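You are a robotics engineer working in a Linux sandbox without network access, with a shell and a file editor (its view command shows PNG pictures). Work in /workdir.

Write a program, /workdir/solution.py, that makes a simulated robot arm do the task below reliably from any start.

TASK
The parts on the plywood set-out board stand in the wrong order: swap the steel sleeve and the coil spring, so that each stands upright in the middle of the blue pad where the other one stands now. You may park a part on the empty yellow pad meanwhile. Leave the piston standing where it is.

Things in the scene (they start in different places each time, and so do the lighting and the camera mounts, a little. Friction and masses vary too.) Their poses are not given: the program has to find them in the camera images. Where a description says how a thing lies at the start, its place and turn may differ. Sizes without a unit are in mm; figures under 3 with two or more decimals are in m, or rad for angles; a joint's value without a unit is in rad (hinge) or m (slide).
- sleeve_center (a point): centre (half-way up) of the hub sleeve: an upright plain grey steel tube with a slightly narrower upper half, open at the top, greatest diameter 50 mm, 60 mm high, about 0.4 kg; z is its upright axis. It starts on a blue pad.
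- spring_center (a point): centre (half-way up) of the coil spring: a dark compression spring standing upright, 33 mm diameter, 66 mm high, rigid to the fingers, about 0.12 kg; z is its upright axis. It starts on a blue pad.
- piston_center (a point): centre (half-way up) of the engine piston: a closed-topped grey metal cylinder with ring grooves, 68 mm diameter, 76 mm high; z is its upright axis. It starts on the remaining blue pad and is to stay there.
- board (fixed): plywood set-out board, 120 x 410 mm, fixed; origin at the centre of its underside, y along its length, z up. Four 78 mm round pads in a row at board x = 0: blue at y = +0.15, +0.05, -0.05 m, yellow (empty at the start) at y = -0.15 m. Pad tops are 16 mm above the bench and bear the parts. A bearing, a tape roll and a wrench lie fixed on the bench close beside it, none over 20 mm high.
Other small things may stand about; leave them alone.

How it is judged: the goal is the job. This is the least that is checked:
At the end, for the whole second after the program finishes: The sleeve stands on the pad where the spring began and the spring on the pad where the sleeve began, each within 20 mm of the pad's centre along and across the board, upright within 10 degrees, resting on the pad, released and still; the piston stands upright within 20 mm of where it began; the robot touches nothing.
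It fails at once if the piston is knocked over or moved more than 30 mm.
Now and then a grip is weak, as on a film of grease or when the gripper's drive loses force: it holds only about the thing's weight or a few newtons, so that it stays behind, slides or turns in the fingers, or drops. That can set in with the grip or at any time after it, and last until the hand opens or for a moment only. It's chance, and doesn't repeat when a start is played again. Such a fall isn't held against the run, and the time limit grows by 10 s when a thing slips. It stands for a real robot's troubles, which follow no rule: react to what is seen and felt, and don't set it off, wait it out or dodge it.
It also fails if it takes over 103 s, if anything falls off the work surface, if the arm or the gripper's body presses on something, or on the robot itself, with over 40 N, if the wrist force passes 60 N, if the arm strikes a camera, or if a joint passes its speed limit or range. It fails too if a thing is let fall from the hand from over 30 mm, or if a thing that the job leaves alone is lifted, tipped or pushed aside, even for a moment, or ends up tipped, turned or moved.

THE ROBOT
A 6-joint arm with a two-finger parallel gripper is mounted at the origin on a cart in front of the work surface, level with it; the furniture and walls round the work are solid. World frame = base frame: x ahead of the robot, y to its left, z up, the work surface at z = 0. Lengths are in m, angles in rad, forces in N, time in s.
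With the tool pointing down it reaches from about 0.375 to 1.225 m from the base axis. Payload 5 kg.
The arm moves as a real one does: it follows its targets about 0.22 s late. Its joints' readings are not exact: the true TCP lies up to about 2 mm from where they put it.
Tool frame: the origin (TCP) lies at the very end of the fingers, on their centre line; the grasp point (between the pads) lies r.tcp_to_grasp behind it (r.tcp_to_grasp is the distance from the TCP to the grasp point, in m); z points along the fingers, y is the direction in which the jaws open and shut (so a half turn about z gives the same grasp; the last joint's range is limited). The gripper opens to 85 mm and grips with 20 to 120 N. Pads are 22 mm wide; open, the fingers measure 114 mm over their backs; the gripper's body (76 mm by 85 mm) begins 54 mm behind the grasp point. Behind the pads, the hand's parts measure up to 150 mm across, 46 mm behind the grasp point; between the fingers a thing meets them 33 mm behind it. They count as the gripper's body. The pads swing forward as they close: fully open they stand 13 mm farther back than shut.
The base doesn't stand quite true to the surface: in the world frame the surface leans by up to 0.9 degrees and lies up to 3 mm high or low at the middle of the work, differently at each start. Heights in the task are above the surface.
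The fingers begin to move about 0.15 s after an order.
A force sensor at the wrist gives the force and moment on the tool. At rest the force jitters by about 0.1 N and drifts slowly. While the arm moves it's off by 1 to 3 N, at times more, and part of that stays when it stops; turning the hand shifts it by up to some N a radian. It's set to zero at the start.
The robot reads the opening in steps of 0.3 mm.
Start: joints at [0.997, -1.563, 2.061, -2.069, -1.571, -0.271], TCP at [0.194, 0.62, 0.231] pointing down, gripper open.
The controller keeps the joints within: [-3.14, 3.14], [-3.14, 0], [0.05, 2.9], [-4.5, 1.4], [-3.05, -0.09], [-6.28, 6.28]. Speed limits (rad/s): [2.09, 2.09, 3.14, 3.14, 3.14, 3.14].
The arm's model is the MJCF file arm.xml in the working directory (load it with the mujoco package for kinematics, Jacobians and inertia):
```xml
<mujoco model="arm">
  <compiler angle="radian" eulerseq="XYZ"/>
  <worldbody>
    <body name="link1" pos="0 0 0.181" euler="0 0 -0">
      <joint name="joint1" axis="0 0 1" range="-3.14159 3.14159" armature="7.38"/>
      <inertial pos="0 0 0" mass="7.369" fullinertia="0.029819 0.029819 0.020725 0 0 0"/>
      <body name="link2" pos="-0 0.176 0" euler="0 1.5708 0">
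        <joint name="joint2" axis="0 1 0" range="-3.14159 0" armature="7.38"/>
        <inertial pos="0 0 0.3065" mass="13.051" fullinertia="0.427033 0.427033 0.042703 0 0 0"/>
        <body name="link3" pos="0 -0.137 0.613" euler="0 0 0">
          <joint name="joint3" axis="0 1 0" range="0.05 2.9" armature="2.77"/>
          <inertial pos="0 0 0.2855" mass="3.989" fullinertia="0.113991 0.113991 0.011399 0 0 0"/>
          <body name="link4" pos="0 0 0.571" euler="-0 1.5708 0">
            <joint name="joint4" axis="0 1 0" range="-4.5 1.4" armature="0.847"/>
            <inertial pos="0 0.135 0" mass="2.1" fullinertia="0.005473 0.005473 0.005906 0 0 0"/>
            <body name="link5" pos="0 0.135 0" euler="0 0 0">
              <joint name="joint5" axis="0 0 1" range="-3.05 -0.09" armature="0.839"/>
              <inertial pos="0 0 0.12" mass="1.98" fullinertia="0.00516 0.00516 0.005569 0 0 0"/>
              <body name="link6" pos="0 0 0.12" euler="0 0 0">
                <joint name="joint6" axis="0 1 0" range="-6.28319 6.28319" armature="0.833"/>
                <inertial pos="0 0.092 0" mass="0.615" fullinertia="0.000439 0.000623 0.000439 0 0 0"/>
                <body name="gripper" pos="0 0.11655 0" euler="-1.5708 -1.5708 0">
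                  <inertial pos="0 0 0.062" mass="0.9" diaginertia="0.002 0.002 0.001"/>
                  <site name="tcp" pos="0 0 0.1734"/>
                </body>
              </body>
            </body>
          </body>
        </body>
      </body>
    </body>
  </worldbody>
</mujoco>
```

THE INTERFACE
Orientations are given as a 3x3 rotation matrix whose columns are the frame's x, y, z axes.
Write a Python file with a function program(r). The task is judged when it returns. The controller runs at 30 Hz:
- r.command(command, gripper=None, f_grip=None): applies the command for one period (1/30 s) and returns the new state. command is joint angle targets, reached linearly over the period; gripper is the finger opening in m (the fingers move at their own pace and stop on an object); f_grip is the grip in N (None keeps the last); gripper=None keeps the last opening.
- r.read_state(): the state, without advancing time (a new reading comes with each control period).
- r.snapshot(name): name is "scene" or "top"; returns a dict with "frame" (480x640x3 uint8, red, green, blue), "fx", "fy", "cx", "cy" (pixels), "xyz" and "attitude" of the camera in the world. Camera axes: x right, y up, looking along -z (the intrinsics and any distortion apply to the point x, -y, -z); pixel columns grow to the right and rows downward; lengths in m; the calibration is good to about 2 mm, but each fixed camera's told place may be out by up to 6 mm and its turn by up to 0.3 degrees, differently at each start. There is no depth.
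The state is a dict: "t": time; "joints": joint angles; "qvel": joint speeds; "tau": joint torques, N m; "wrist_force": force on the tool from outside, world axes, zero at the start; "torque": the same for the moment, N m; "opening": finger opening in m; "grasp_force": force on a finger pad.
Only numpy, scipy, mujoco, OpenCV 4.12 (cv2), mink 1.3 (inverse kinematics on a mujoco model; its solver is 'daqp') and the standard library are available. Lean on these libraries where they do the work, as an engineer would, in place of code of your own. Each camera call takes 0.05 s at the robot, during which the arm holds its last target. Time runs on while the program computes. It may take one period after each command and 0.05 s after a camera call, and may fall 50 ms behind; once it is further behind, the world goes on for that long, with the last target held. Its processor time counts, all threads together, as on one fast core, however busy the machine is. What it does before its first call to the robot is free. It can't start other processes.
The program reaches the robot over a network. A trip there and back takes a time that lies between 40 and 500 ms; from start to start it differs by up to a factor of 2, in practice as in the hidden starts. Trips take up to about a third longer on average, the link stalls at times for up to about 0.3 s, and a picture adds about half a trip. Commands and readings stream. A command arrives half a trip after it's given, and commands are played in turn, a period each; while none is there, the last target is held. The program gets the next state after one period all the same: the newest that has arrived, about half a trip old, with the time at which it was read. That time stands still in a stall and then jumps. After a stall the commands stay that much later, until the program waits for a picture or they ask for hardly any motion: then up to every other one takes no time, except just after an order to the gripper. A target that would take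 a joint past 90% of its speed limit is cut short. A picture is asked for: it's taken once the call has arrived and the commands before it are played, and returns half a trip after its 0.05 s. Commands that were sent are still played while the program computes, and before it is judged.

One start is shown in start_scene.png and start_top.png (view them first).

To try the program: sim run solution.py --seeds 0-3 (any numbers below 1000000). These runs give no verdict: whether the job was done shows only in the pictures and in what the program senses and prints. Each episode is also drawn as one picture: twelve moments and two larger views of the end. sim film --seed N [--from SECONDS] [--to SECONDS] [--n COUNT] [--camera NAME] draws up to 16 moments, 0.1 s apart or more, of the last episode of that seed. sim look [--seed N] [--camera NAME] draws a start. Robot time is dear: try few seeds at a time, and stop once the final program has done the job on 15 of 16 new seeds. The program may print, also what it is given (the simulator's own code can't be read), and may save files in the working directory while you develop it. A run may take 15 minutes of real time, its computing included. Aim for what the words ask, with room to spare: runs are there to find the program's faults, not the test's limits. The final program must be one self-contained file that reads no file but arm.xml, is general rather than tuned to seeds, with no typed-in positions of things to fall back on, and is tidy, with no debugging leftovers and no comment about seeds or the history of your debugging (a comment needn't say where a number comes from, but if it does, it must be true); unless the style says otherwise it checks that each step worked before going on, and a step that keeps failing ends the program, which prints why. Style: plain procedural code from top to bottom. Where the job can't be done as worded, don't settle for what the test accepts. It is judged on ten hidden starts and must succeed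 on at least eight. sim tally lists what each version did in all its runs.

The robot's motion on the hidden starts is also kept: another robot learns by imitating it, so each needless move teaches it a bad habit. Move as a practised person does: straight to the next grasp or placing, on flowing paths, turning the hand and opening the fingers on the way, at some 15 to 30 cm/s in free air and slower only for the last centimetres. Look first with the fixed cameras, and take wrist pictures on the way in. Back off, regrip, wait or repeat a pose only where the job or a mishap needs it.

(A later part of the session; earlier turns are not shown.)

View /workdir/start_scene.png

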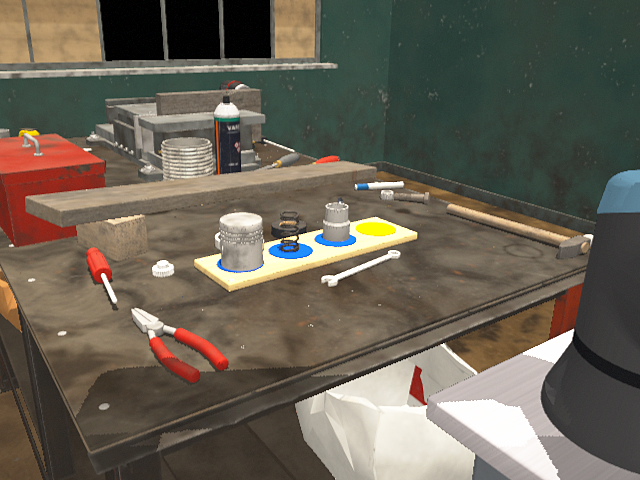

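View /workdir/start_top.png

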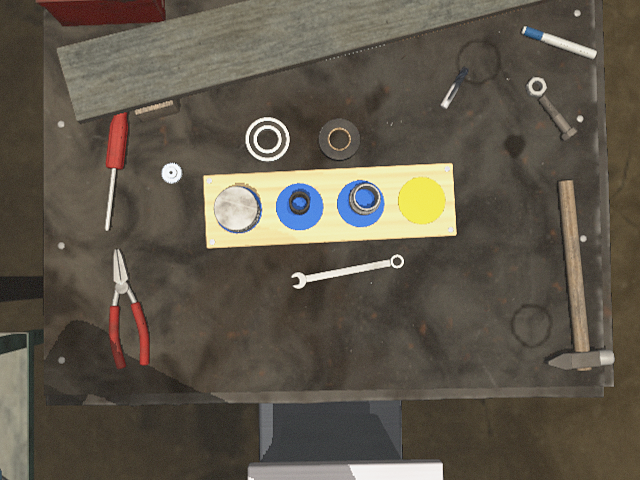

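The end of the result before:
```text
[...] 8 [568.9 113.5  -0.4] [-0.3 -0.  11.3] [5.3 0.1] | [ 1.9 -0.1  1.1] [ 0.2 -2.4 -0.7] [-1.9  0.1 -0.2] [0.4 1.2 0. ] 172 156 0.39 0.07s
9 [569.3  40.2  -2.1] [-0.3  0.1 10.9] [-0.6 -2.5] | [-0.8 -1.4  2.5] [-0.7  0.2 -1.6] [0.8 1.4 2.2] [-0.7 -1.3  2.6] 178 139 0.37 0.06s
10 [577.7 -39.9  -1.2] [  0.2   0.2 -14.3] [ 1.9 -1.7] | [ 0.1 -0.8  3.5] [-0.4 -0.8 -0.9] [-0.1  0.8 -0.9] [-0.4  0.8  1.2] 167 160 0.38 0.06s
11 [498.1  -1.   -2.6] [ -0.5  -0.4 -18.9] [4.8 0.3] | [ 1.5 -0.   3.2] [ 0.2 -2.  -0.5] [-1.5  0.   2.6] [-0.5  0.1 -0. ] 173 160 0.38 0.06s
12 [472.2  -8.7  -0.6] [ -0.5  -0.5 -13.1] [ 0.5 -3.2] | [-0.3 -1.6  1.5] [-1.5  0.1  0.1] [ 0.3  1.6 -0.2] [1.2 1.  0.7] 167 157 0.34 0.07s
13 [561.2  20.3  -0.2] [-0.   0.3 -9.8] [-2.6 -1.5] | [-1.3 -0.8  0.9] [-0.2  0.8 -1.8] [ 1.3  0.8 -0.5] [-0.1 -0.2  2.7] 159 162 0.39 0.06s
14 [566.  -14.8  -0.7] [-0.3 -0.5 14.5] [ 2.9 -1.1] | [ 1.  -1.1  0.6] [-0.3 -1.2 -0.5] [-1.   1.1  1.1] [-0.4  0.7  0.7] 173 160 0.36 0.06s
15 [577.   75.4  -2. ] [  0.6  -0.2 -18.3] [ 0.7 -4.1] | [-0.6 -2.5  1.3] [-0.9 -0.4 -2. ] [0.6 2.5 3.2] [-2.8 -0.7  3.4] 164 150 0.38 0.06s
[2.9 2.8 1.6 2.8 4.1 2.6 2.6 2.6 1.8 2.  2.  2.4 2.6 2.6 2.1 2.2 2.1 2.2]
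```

```bash
cd /workdir; cat > rest.py <<'E'


def hidden_by(view, part, foot, points):
    """Which points of the pad plane a part standing on foot hides from the camera."""
    start = points[..., :2] - foot[:2]
    slope = (view["xyz"][:2] - points[..., :2]) / (view["xyz"][2] - foot[2])
    nearest = -(start * slope).sum(-1) / ((slope * slope).sum(-1) + 1e-12)
    hidden = np.zeros(points.shape[:-1], bool)
    for radius, low, high in part["tiers"]:
        hidden |= np.linalg.norm(start + slope * np.clip(nearest, low, high)[..., None], axis=-1) < radius
    widest = np.maximum(np.linalg.norm(start, axis=-1), np.linalg.norm(start + slope * part["height"], axis=-1))
    return hidden & (widest > part["bore"])


def fit_on_pad(view, part, pad):
    cell, half = 0.0007, 72
    axis = np.arange(-half, half + 1) * cell
    offsets = np.stack(np.meshgrid(axis, axis, [0.0], indexing="ij"), axis=-1)[:, :, 0]
    on_pad = np.linalg.norm(offsets, axis=-1) < PAD_RADIUS - 0.002
    covered = on_pad & (sample(pad_colour(view, pad), project(view, PADS[pad] + offsets)) < 0.28)
    evidence = np.float32(2.0 * covered - on_pad)
    foot = PADS[pad]
    for _ in range(2):
        shape = np.float32(hidden_by(view, part, foot, foot + offsets))
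        score = cv2.filter2D(evidence, -1, shape, borderType=cv2.BORDER_CONSTANT)
        foot = PADS[pad] + offsets[np.unravel_index(score.argmax(), score.shape)]
    expected = on_pad & hidden_by(view, part, foot, PADS[pad] + offsets)
    return foot, (expected & covered).sum() / max((expected | covered).sum(), 1)


def find_parts(top):
    fits = {(name, pad): fit_on_pad(top, PARTS[name], pad) for name in PARTS for pad in range(YELLOW)}
    order = max(itertools.permutations(PARTS), key=lambda names: sum(fits[n, p][1] for p, n in enumerate(names)))
    return order, [fits[n, p] for p, n in enumerate(order)]
E
cat vis.py rest.py > v.py
cat > t3.py <<'E'
from v import *
import pickle,time
np.set_printoptions(precision=1,suppress=True,linewidth=200)
T={0:[],1:[]}
for i in range(16):
    d=pickle.load(open(f'data/s{i}.pkl','rb'))
    x,v,fit,e=survey([d['top'],d['scene']]); t=time.process_time()
    o,f=find_parts(v[0])
    print(i,[(n,(a[0]-PADS[p])[:2]*1e3,round(float(a[1]),2)) for p,(n,a) in enumerate(zip(o,f))],'%.2f'%(time.process_time()-t))
    for c in (0,1):
        im=cv2.resize(v[c]['frame'],None,fx=4,fy=4,interpolation=cv2.INTER_CUBIC)
        for n,a in zip(o,f):
            for r,lo,hi in PARTS[n]['tiers']:
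                for z in (lo,hi):
                    for p in project(v[c],a[0]+circle(r,24)+z*UP): cv2.circle(im,tuple(np.int32(np.round(p*4+1.5))),1,(255,0,0),-1)
        for n,a in zip(o,f):
            if n!='piston': T[c].append(cv2.getRectSubPix(im,(220,220),tuple(project(v[c],a[0]+.03*UP)*4)))
A=T[0]+T[1]
cv2.imwrite('pics/z.png',np.vstack([np.hstack(A[i:i+8]) for i in range(0,64,8)])[...,::-1])
E
OMP_NUM_THREADS=1 python t3.py
```

View /workdir/pics/z.png

```text
0 [('sleeve', array([-18.2,   9.1]), 0.88), ('piston', array([ 1.4, -4.9]), 0.99), ('spring', array([ -7.7, -14.7]), 0.86)] 0.13
1 [('spring', array([ 0.7, -2.1]), 0.86), ('sleeve', array([ 4.2, 20.3]), 0.9), ('piston', array([ 4.9, -6.3]), 0.99)] 0.11
2 [('piston', array([1.4, 3.5]), 0.99), ('sleeve', array([-13.3,   0.7]), 0.92), ('spring', array([ 19.6, -17.5]), 0.85)] 0.10
3 [('piston', array([-4.2, -0.7]), 0.99), ('spring', array([-13.3, -19.6]), 0.81), ('sleeve', array([11.9, 15.4]), 0.91)] 0.11
4 [('sleeve', array([-1.4, -1.4]), 0.88), ('piston', array([4.9, 0.7]), 0.99), ('spring', array([20.3, 16.1]), 0.86)] 0.10
5 [('spring', array([-14. ,  13.3]), 0.85), ('sleeve', array([-1.4,  4.9]), 0.89), ('piston', array([0. , 4.9]), 0.99)] 0.11
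6 [('piston', array([5.6, 2.1]), 0.99), ('sleeve', array([ 2.1, -4.2]), 0.92), ('spring', array([-5.6,  5.6]), 0.92)] 0.11
7 [('piston', array([-2.1,  5.6]), 0.99), ('spring', array([-13.3,   4.9]), 0.74), ('sleeve', array([17.5, -9.8]), 0.89)] 0.11
8 [('piston', array([ 4.9, -0.7]), 0.99), ('sleeve', array([-9.8, -2.1]), 0.92), ('spring', array([-18.2,   1.4]), 0.85)] 0.11
9 [('sleeve', array([ 6.3, -7.7]), 0.91), ('spring', array([-2.1, 15.4]), 0.87), ('piston', array([-5.6,  3.5]), 0.99)] 0.11
10 [('piston', array([ 0. , -4.2]), 0.99), ('sleeve', array([-0.7,  5.6]), 0.94), ('spring', array([1.4, 2.8]), 0.9)] 0.11
11 [('spring', array([-4.2,  4.9]), 0.8), ('piston', array([5.6, 1.4]), 1.0), ('sleeve', array([ 2.1, -2.8]), 0.91)] 0.11
12 [('sleeve', array([14. , 16.1]), 0.9), ('piston', array([4.9, 4.2]), 0.99), ('spring', array([-11.9,   2.1]), 0.81)] 0.11
13 [('sleeve', array([ 18.9, -11.2]), 0.91), ('spring', array([14.7,  5.6]), 0.91), ('piston', array([-4.9,  0. ]), 0.99)] 0.11
14 [('piston', array([2.1, 1.4]), 0.99), ('sleeve', array([0. , 0.7]), 0.91), ('spring', array([2.1, 2.8]), 0.86)] 0.11
15 [('spring', array([-11.9,   3.5]), 0.89), ('sleeve', array([-4.9, 13.3]), 0.94), ('piston', array([0.7, 4.9]), 0.99)] 0.10
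```

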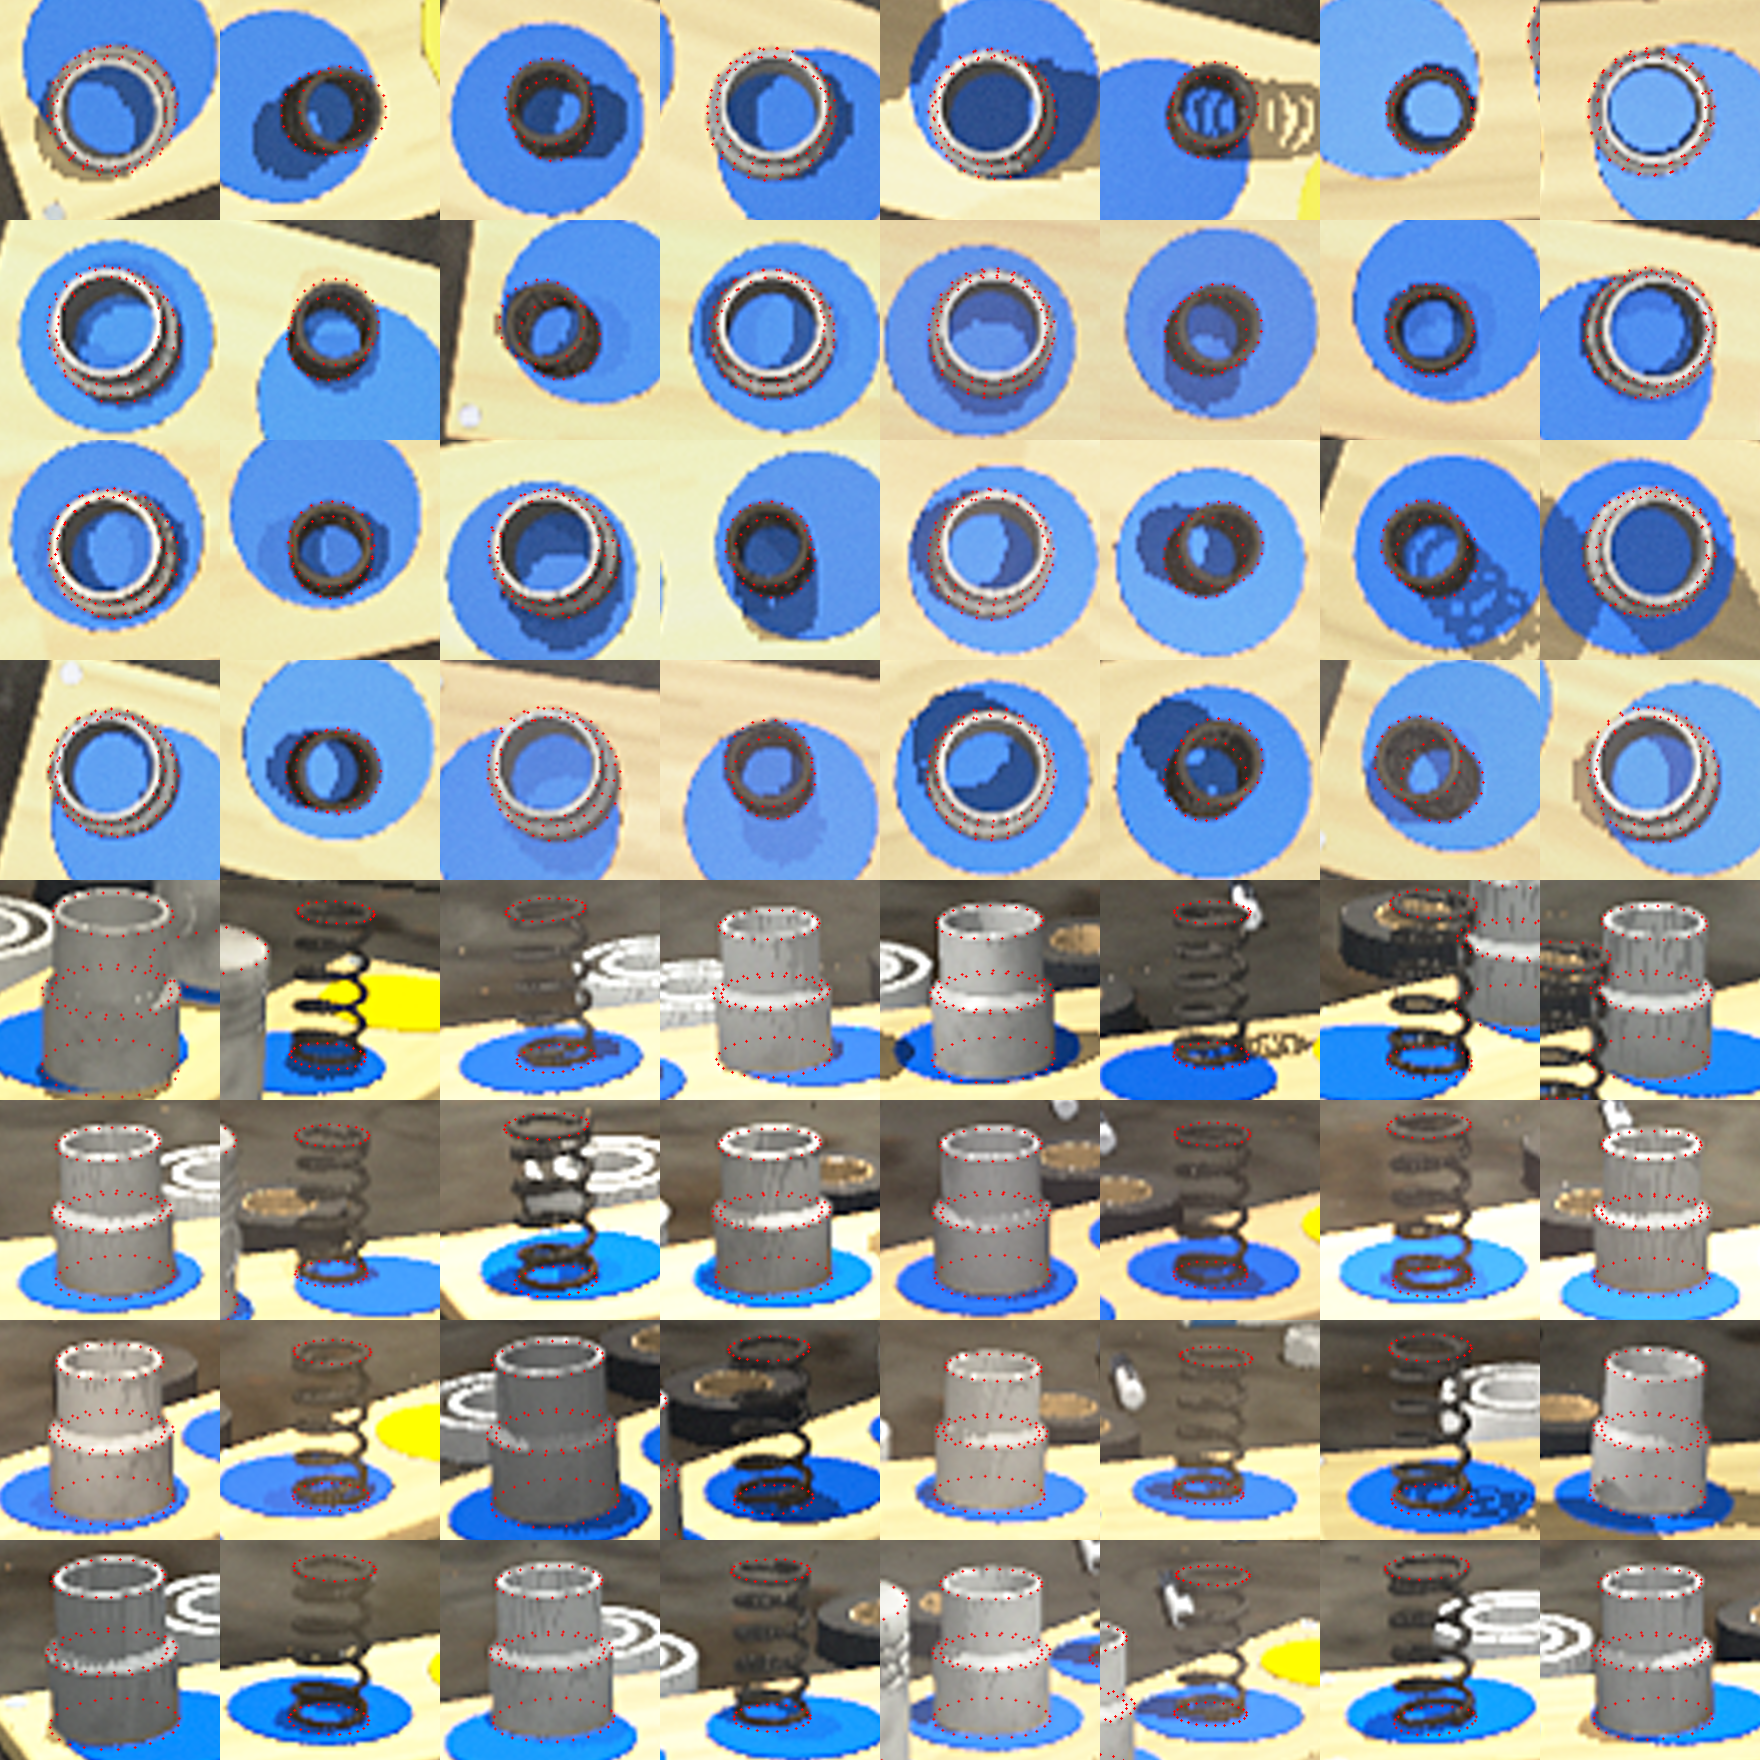

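```bash
cd /workdir; cat > mot.py <<'E'


def make_arm(r):
    model = mujoco.MjModel.from_xml_path("arm.xml")
    return dict(r=r, target=mink.Configuration(model), actual=mink.Configuration(model),
                task=mink.FrameTask("tcp", "site", position_cost=1.0, orientation_cost=0.3))

def tool_pose(arm, conf):
    T = arm["board"].inverse() @ conf.get_transform_frame_to_world("tcp", "site")
    return T.translation(), Rotation.from_matrix(T.rotation().as_matrix())

def step(arm, pos, rot, opening=None, force=None):
    arm["task"].set_target(arm["board"] @ mink.SE3.from_rotation_and_translation(mink.SO3.from_matrix(rot.as_matrix()), pos))
    for _ in range(2):
        arm["target"].integrate_inplace(mink.solve_ik(arm["target"], [arm["task"]], DT, "daqp", 1e-9), DT)
    arm["pos"], arm["rot"] = pos, rot
    return arm["r"].command(arm["target"].q, opening, force)

def path(points, vend=0.05):
    pts=[points[0]]
    for a,b,c in zip(points,points[1:],points[2:]):
        la,lc=np.linalg.norm(a-b),np.linalg.norm(c-b)
        p,q=b+(a-b)*min(.03/la,.5),b+(c-b)*min(.03/lc,.5)
        t=np.linspace(0,1,20)[:,None]
        pts+=list((1-t)**2*p+2*t*(1-t)*b+t*t*q)
    pts=np.array(pts+[points[-1]])
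    s=np.r_[0,np.cumsum(np.linalg.norm(np.diff(pts,axis=0),axis=1))]
    u=[0]; v=0
    while u[-1]<s[-1]:
        v=min(v+1.0*DT,.25,vend+4*(s[-1]-u[-1])); u.append(u[-1]+v*DT)
    P=np.stack([np.interp(u,s,pts[:,k]) for k in range(3)],1)
    w=np.hanning(9);w/=w.sum()
    return ndimage.convolve1d(np.pad(P,((3,3),(0,0)),'edge'),w,axis=0,mode='nearest')

def go(arm, pts, rot, opening=None):
    P=path([arm['pos']]+pts); sl=Slerp([0,1],Rotation.concatenate([arm['rot'],rot]))
    for i,p in enumerate(P):
        u=min(1,i/(.7*len(P))); step(arm,p,sl(u*u*(3-2*u)),opening)

def program(r):
    import pickle,time
    log=[];pics=[]
    class W:
        def command(s,q,g=None,f=None):
            st=r.command(q,g,f); arm['actual'].update(st['joints'])
            log.append(dict(st,cmd=arm['pos'].copy(),p=tool_pose(arm,arm['actual'])[0],g=g)); return st
    arm=make_arm(W())
    shots=[r.snapshot('top'),r.snapshot('scene')]
    x,v,_,_=survey(shots)
    o,f=find_parts(v[0])
    arm['board']=mink.SE3.from_rotation_and_translation(mink.SO3.exp(x[3:6]),x[:3])
    arm['target'].update(r.read_state()['joints'])
    arm['pos'],arm['rot']=tool_pose(arm,arm['target'])
    rot=min((Rotation.from_matrix([[0,s,0],[s,0,0],[0,0,-1]]) for s in (1,-1)),key=lambda R:(R*arm['rot'].inv()).magnitude())
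    print(o,(rot*arm['rot'].inv()).magnitude())
    b,a=[p for p in range(3) if o[p]!='piston']
    def wait(n,g=None,F=None):
        for _ in range(n): s=step(arm,arm['pos'],rot,g,F)
        return s
    def pic(): pics.append((len(log),r.snapshot('top'),r.snapshot('scene'),r.read_state()))
    try:
      pre=[]
      for n,src,dst in ((o[a],f[a][0],PADS[3]),(o[b],f[b][0],PADS[a]),(o[a],PADS[3],PADS[b])):
        h=.034 if n=='sleeve' else .024
        go(arm,pre+[src+.105*UP,src+h*UP],rot,.08)
        wait(10);pic()
        s=wait(35,0,25); print(n,s['opening'],s['grasp_force'])
        go(arm,[src+(h+.1)*UP,dst+(h+.1)*UP,dst+(h+.006)*UP],rot)
        f0=wait(15)['wrist_force'][2]; pic()
        for i in range(70):
            s=step(arm,arm['pos']-UP*.006*DT,rot)
            if s['wrist_force'][2]-f0>2: break
        print('contact',log[-1]['p'][2]-dst[2]-h)
        wait(15); wait(25,.08)
        pre=[dst+.105*UP]
      go(arm,pre,rot); wait(10); pic()
    finally:
      pickle.dump(dict(log=log,pics=pics,x=x,shots=shots),open('data/run%d.pkl'%(x[0]*1e4),'wb'))
E
cat vis.py rest.py mot.py > p1.py; sim run p1.py --seeds 0-2; ls data/run*
```

```text
seed 0: ran (36.38 s, 0.13 s of it while the program computed)
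  peaks (forces smoothed over 0.04 s; joint_speed as a share of its limit): {'wrist_N': 45.68, 'joint_speed': 0.24}
  printed:
    ('spring', 'sleeve', 'piston') 0.04202180044876947
    sleeve 0.045584 24.939304724466638
    contact 0.0003367274613771745
    spring 0.03256 26.462252140045166
    contact -6.774764563999974e-05
    sleeve 0.045584 24.60947490289982
    contact -0.004382474616561105
seed 1: stopped at 28.56 s: the force at the wrist passed 60 N (28.56 s, 0.13 s of it while the program computed)
  peaks (forces smoothed over 0.04 s; joint_speed as a share of its limit): {'wrist_N': 62.21, 'joint_speed': 0.29}
  printed:
    ('sleeve', 'piston', 'spring') 0.6176174996222566
    spring 0.03256 26.372656524181366
    contact 7.14425464179852e-05
    sleeve 0.046175999999999995 25.00878992381331
    contact -0.005935180693136637
    spring 0.03256 26.40419840812683
seed 2: stopped at 11.07 s: the force at the wrist passed 60 N (11.07 s, 0.14 s of it while the program computed)
  peaks (forces smoothed over 0.04 s; joint_speed as a share of its limit): {'wrist_N': 60.17, 'joint_speed': 0.26}
  printed:
    ('piston', 'sleeve', 'spring') 0.017845665791523795
    spring 0.03256 26.255943775177002
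    contact 6.0903213538236745e-05
seed 0 drawn, picture: /workdir/pics/film_19_0.png
seed 1 drawn, picture: /workdir/pics/film_19_1.png
seed 2 drawn, picture: /workdir/pics/film_19_2.png
3 run
data/run4879.pkl
data/run5544.pkl
data/run5588.pkl
```

```bash
cd /workdir; python -c "import matplotlib" ; cat > t4.py <<'E'
import pickle,numpy as np,sys,cv2
np.set_printoptions(precision=2,suppress=True,linewidth=200)
def plot(L,name):
    H=220;W=1800
    rows=[([[l['cmd'][2]*1e3 for l in L],[l['p'][2]*1e3 for l in L]],0,170,'z'),([[l['cmd'][1]*1e3 for l in L],[l['p'][1]*1e3 for l in L]],-200,200,'y'),
     ([[l['wrist_force'][k] for l in L] for k in range(3)],-10,10,'F'),([[l['torque'][k] for l in L] for k in range(3)],-.5,.5,'M'),
     ([[l['opening']*1e3 for l in L],[l['grasp_force'] for l in L]],0,100,'open/grip')]
    im=np.full((H*len(rows),W,3),255,'u1');t=np.array([l['t'] for l in L])
    for s in range(int(t[-1])+1):
        x=int(s/t[-1]*W);cv2.line(im,(x,0),(x,9999),(230,)*3);cv2.putText(im,str(s),(x,H*len(rows)-3),0,.4,(0,0,0))
    for i,(ys,lo,hi,n) in enumerate(rows):
        for k in range(10): cv2.line(im,(0,i*H+k*H//10),(W,i*H+k*H//10),(230,)*3 if k else (0,0,0))
        cv2.putText(im,f'{n} {lo}..{hi}',(0,i*H+15),0,.5,(0,0,0))
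        for y,c in zip(ys,[(0,0,255),(0,150,0),(255,0,0)]):
            cv2.polylines(im,[np.int32(np.c_[t/t[-1]*W,i*H+H*(1-np.clip((np.array(y)-lo)/(hi-lo),0,1))])],False,c)
    cv2.imwrite(name,im)
if __name__=='__main__':
  d=pickle.load(open('data/run5544.pkl','rb'));L=d['log'];plot(L,'pics/p.png')
  for i,l in enumerate(L):
    if any(abs(m['wrist_force'][2])>7 for m in L[max(0,i-2):i+10]) and i<650: print(i,l['t'],l['cmd']*1e3,l['p']*1e3,l['wrist_force'],round(l['opening']*1e3,1),round(l['grasp_force'],1),l['g'])
  P=d['pics'];cv2.imwrite('pics/z.png',np.vstack([np.hstack([P[i][c]['frame'] for i in I]) for I in ((0,1,2),(3,4,6)) for c in (1,2)])[...,::-1])
E
python t4.py
```

View /workdir/pics/p.png

View /workdir/pics/z.png

```text
264 10.6833 [   0.  -150.    49.4] [  -0.31 -149.9    51.46] [ 0.52  0.08 -3.66] 45.6 25.7 None
265 10.7167 [   0.  -150.    49.2] [  -0.3  -149.9    51.26] [ 0.3  -0.01 -3.51] 45.6 25.7 None
266 10.7583 [   0. -150.   49.] [  -0.3  -149.9    51.01] [-0.04 -0.13 -3.67] 45.6 25.7 None
267 10.7917 [   0.  -150.    48.8] [  -0.3  -149.9    50.81] [-0.2  -0.14 -3.81] 45.6 25.7 None
268 10.825 [   0.  -150.    48.6] [  -0.3  -149.9    50.62] [ 0.09 -0.2  -3.84] 45.6 25.7 None
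269 10.8583 [   0.  -150.    48.4] [  -0.31 -149.9    50.41] [-0.07 -0.06 -3.14] 45.6 25.8 None
270 10.875 [   0.  -150.    48.2] [  -0.29 -149.91   50.34] [-0.32  0.25 -1.66] 45.6 26.1 None
271 10.9167 [   0.  -150.    48.2] [  -0.18 -149.95   50.18] [-1.13  0.89  3.68] 45.6 26.8 None
272 10.9417 [   0.  -150.    48.2] [  -0.08 -149.98   50.13] [-1.57  1.1   5.78] 45.6 27.2 None
273 10.9917 [   0.  -150.    48.2] [   0.13 -150.04   50.03] [-2.47  1.94 10.24] 45.6 27.8 None
274 11.0333 [   0.  -150.    48.2] [   0.31 -150.09   49.95] [-3.06  2.08 14.33] 45.6 28.4 None
275 11.0583 [   0.  -150.    48.2] [   0.42 -150.13   49.91] [-3.3   2.4  16.71] 45.6 28.8 None
276 11.0917 [   0.  -150.    48.2] [   0.56 -150.17   49.85] [-4.06  2.76 19.76] 45.6 29.2 None
277 11.125 [   0.  -150.    48.2] [   0.71 -150.21   49.79] [-4.81  3.05 22.88] 45.6 29.7 None
278 11.1583 [   0.  -150.    48.2] [   0.85 -150.26   49.74] [-5.47  3.65 25.36] 45.6 30.1 None
279 11.1917 [   0.  -150.    48.2] [   0.98 -150.3    49.71] [-5.73  3.89 27.34] 45.6 30.4 None
280 11.225 [   0.  -150.    48.2] [   1.08 -150.33   49.68] [-5.71  3.95 28.98] 45.6 30.6 None
281 11.25 [   0.  -150.    48.2] [   1.14 -150.34   49.66] [-5.98  4.01 29.8 ] 45.6 30.7 None
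282 11.3 [   0.  -150.    48.2] [   1.24 -150.38   49.64] [-6.38  4.07 31.28] 45.6 30.9 None
283 11.325 [   0.  -150.    48.2] [   1.28 -150.39   49.63] [-6.6   4.19 31.58] 45.6 31.0 None
284 11.3667 [   0.  -150.    48.2] [   1.33 -150.4    49.62] [-6.74  4.32 32.29] 45.6 31.1 None
285 11.375 [   0.  -150.    48.2] [   1.34 -150.41   49.62] [-6.64  4.12 32.24] 45.6 31.1 None
286 11.4167 [   0.  -150.    48.2] [   1.37 -150.42   49.61] [-6.71  4.15 32.7 ] 45.6 31.1 0.08
287 11.45 [   0.  -150.    48.2] [   1.39 -150.42   49.61] [-6.77  4.46 32.9 ] 45.6 31.2 0.08
288 11.4917 [   0.  -150.    48.2] [   1.4  -150.43   49.61] [-6.98  4.59 33.41] 45.6 31.2 0.08
289 11.5167 [   0.  -150.    48.2] [   1.41 -150.42   49.61] [-7.04  4.69 33.69] 45.6 31.3 0.08
290 11.55 [   0.  -150.    48.2] [   1.41 -150.43   49.6 ] [-6.95  4.89 33.95] 45.6 31.3 0.08
291 11.5917 [   0.  -150.    48.2] [   1.41 -150.43   49.6 ] [-7.23  4.85 34.24] 45.6 31.3 0.08
292 11.6167 [   0.  -150.    48.2] [   1.41 -150.43   49.6 ] [-7.35  4.81 34.04] 45.6 31.3 0.08
293 11.6583 [   0.  -150.    48.2] [   1.41 -150.43   49.59] [-7.32  4.8  34.38] 45.6 31.4 0.08
294 11.6917 [   0.  -150.    48.2] [   1.41 -150.42   49.59] [-7.48  4.89 34.39] 45.6 31.4 0.08
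295 11.725 [   0.  -150.    48.2] [   1.41 -150.42   49.59] [-2.87  1.86 21.9 ] 46.2 17.8 0.08
296 11.7583 [   0.  -150.    48.2] [   1.04 -150.31   49.21] [-0.38 -0.28 -0.1 ] 50.3 0.0 0.08
297 11.7917 [   0.  -150.    48.2] [   0.46 -150.13   48.7 ] [-0.24  0.17 -0.68] 55.1 0.0 0.08
398 15.7333 [  0.7 147.9  40. ] [  0.7  147.91  40.01] [ 0.15 -0.05  0.01] 76.7 0.0 0
399 15.7667 [  0.7 147.9  40. ] [  0.7  147.89  40.  ] [ 0.08 -0.22  0.29] 71.9 0.0 0
400 15.8 [  0.7 147.9  40. ] [  0.69 147.9   40.  ] [ 0.04 -0.08  0.07] 67.5 0.0 0
401 15.8333 [  0.7 147.9  40. ] [  0.69 147.9   40.  ] [0.12 0.   0.18] 62.8 0.0 0
402 15.85 [  0.7 147.9  40. ] [  0.71 147.9   40.  ] [ 0.08 -0.    0.2 ] 60.4 0.0 0
403 15.8917 [  0.7 147.9  40. ] [  0.69 147.9   39.99] [ 0.17 -0.16  0.11] 54.2 0.0 0
404 15.9333 [  0.7 147.9  40. ] [  0.7 147.9  40. ] [ 0.27 -0.02  0.22] 47.7 0.0 0
405 15.9583 [  0.7 147.9  40. ] [  0.7 147.9  40. ] [ 0.08 -0.14  0.11] 43.8 0.0 0
406 16.0 [  0.7 147.9  40. ] [  0.7 147.9  40. ] [-2.98  0.38  4.96] 37.6 2.3 0
407 16.0333 [  0.7 147.9  40. ] [  0.7 147.9  40. ] [-3.53 -0.11 18.66] 32.6 27.7 0
408 16.0583 [  0.7 147.9  40. ] [  0.84 147.94  40.13] [ 0.61 -0.04  0.69] 32.6 26.4 0
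409 16.1 [  0.7 147.9  40. ] [  0.82 147.94  40.11] [0.62 0.08 1.45] 32.6 26.5 0
520 20.3833 [ 0.  50.  39.2] [-0.1  49.99 41.44] [ 0.32 -0.01 -1.27] 32.6 26.3 None
521 20.4167 [ 0. 50. 39.] [-0.09 50.   41.23] [ 0.37  0.02 -1.27] 32.6 26.3 None
522 20.45 [ 0.  50.  38.8] [-0.11 50.   41.03] [ 0.33  0.11 -1.31] 32.6 26.3 None
523 20.4833 [ 0.  50.  38.6] [-0.11 50.   40.83] [ 0.44 -0.02 -1.36] 32.6 26.3 None
524 20.5167 [ 0.  50.  38.4] [-0.1  50.   40.63] [ 0.31 -0.07 -1.32] 32.6 26.3 None
525 20.5583 [ 0.  50.  38.2] [-0.1  50.   40.38] [ 0.63  0.01 -1.4 ] 32.6 26.3 None
526 20.5833 [ 0. 50. 38.] [-0.1  50.   40.23] [ 0.63  0.15 -1.25] 32.6 26.3 None
527 20.6167 [ 0.  50.  37.8] [-0.1  50.   40.03] [ 0.71  0.13 -1.51] 32.6 26.3 None
528 20.6333 [ 0.  50.  37.6] [-0.1  50.   39.93] [-1.54  0.66  5.6 ] 32.6 26.8 None
529 20.675 [ 0.  50.  37.6] [ 0.12 50.02 39.88] [-1.36  0.64  8.64] 32.6 27.0 None
530 20.7083 [ 0.  50.  37.6] [ 0.3  50.03 39.84] [-2.35  0.97 12.31] 32.6 27.3 None
531 20.7417 [ 0.  50.  37.6] [ 0.48 50.05 39.8 ] [-3.53  0.98 16.2 ] 32.6 27.7 None
532 20.775 [ 0.  50.  37.6] [ 0.65 50.07 39.76] [-4.4   1.11 20.31] 32.6 28.1 None
533 20.8167 [ 0.  50.  37.6] [ 0.87 50.08 39.72] [-5.39  1.36 24.94] 32.6 28.5 None
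534 20.85 [ 0.  50.  37.6] [ 1.03 50.1  39.68] [-6.14  1.37 28.99] 32.6 28.9 None
535 20.8917 [ 0.  50.  37.6] [ 1.24 50.12 39.63] [-7.07  1.46 32.85] 32.6 29.3 None
536 20.9083 [ 0.  50.  37.6] [ 1.33 50.13 39.62] [-7.45  1.77 34.  ] 32.6 29.4 None
537 20.95 [ 0.  50.  37.6] [ 1.5  50.14 39.59] [-8.12  2.   36.97] 32.6 29.7 None
538 20.975 [ 0.  50.  37.6] [ 1.59 50.14 39.58] [-8.18  1.94 38.09] 32.6 29.8 None
539 21.0167 [ 0.  50.  37.6] [ 1.71 50.16 39.57] [-8.84  2.28 40.03] 32.6 29.9 None
540 21.0417 [ 0.  50.  37.6] [ 1.76 50.17 39.56] [-9.02  2.15 40.74] 32.6 30.0 None
541 21.0833 [ 0.  50.  37.6] [ 1.83 50.17 39.55] [-9.03  2.03 41.59] 32.6 30.1 None
542 21.1167 [ 0.  50.  37.6] [ 1.87 50.18 39.55] [-9.2   2.42 42.03] 32.6 30.1 None
543 21.15 [ 0.  50.  37.6] [ 1.9  50.18 39.54] [-9.15  2.36 42.52] 32.6 30.2 None
544 21.1833 [ 0.  50.  37.6] [ 1.93 50.18 39.54] [-9.43  2.45 42.98] 32.6 30.2 0.08
545 21.2 [ 0.  50.  37.6] [ 1.94 50.18 39.53] [-9.4   2.37 43.11] 32.6 30.2 0.08
546 21.2417 [ 0.  50.  37.6] [ 1.96 50.19 39.53] [-9.44  2.24 43.33] 32.6 30.3 0.08
547 21.275 [ 0.  50.  37.6] [ 1.97 50.18 39.53] [-9.69  2.47 43.87] 32.6 30.3 0.08
548 21.3167 [ 0.  50.  37.6] [ 1.97 50.19 39.52] [-10.03   2.57  43.87] 32.6 30.3 0.08
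549 21.35 [ 0.  50.  37.6] [ 1.97 50.18 39.52] [-10.1    2.35  44.3 ] 32.6 30.4 0.08
550 21.3833 [ 0.  50.  37.6] [ 1.97 50.19 39.53] [-10.17   2.5   44.35] 32.6 30.4 0.08
551 21.4083 [ 0.  50.  37.6] [ 1.97 50.19 39.52] [-10.41   2.7   44.74] 32.6 30.4 0.08
552 21.45 [ 0.  50.  37.6] [ 1.97 50.18 39.52] [-10.06   2.43  44.62] 32.6 30.4 0.08
553 21.475 [ 0.  50.  37.6] [ 1.98 50.19 39.53] [-10.27   2.55  44.72] 32.6 30.4 0.08
554 21.525 [ 0.  50.  37.6] [ 1.01 50.1  38.64] [-0.59  0.81 -0.34] 38.5 0.0 0.08
555 21.55 [ 0.  50.  37.6] [ 0.52 50.05 38.2 ] [-0.71  0.72 -0.39] 42.0 0.0 0.08
642 25.1333 [   0. -150.   50.] [  -0. -150.   50.] [-0.14  0.45  0.22] 79.9 0.0 0
643 25.175 [   0. -150.   50.] [  -0.   -150.01   50.  ] [-0.22  0.31  0.3 ] 79.9 0.0 0
644 25.2083 [   0. -150.   50.] [   0.01 -150.     50.01] [-0.14  0.45  0.31] 76.7 0.0 0
645 25.2417 [   0. -150.   50.] [   0.01 -150.     50.01] [-0.18  0.3   0.37] 71.9 0.0 0
646 25.275 [   0. -150.   50.] [   0.01 -150.     50.01] [-0.23  0.43  0.3 ] 67.5 0.0 0
647 25.3083 [   0. -150.   50.] [  -0. -150.   50.] [-0.12  0.34  0.42] 62.8 0.0 0
648 25.3417 [   0. -150.   50.] [  -0. -150.   50.] [-0.22  0.48  0.27] 57.7 0.0 0
649 25.3833 [   0. -150.   50.] [   0. -150.   50.] [-0.16  0.38  0.07] 51.5 0.0 0
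Traceback (most recent call last):
  File "<string>", line 1, in <module>
    import matplotlib
ModuleNotFoundError: No module named 'matplotlib'
```

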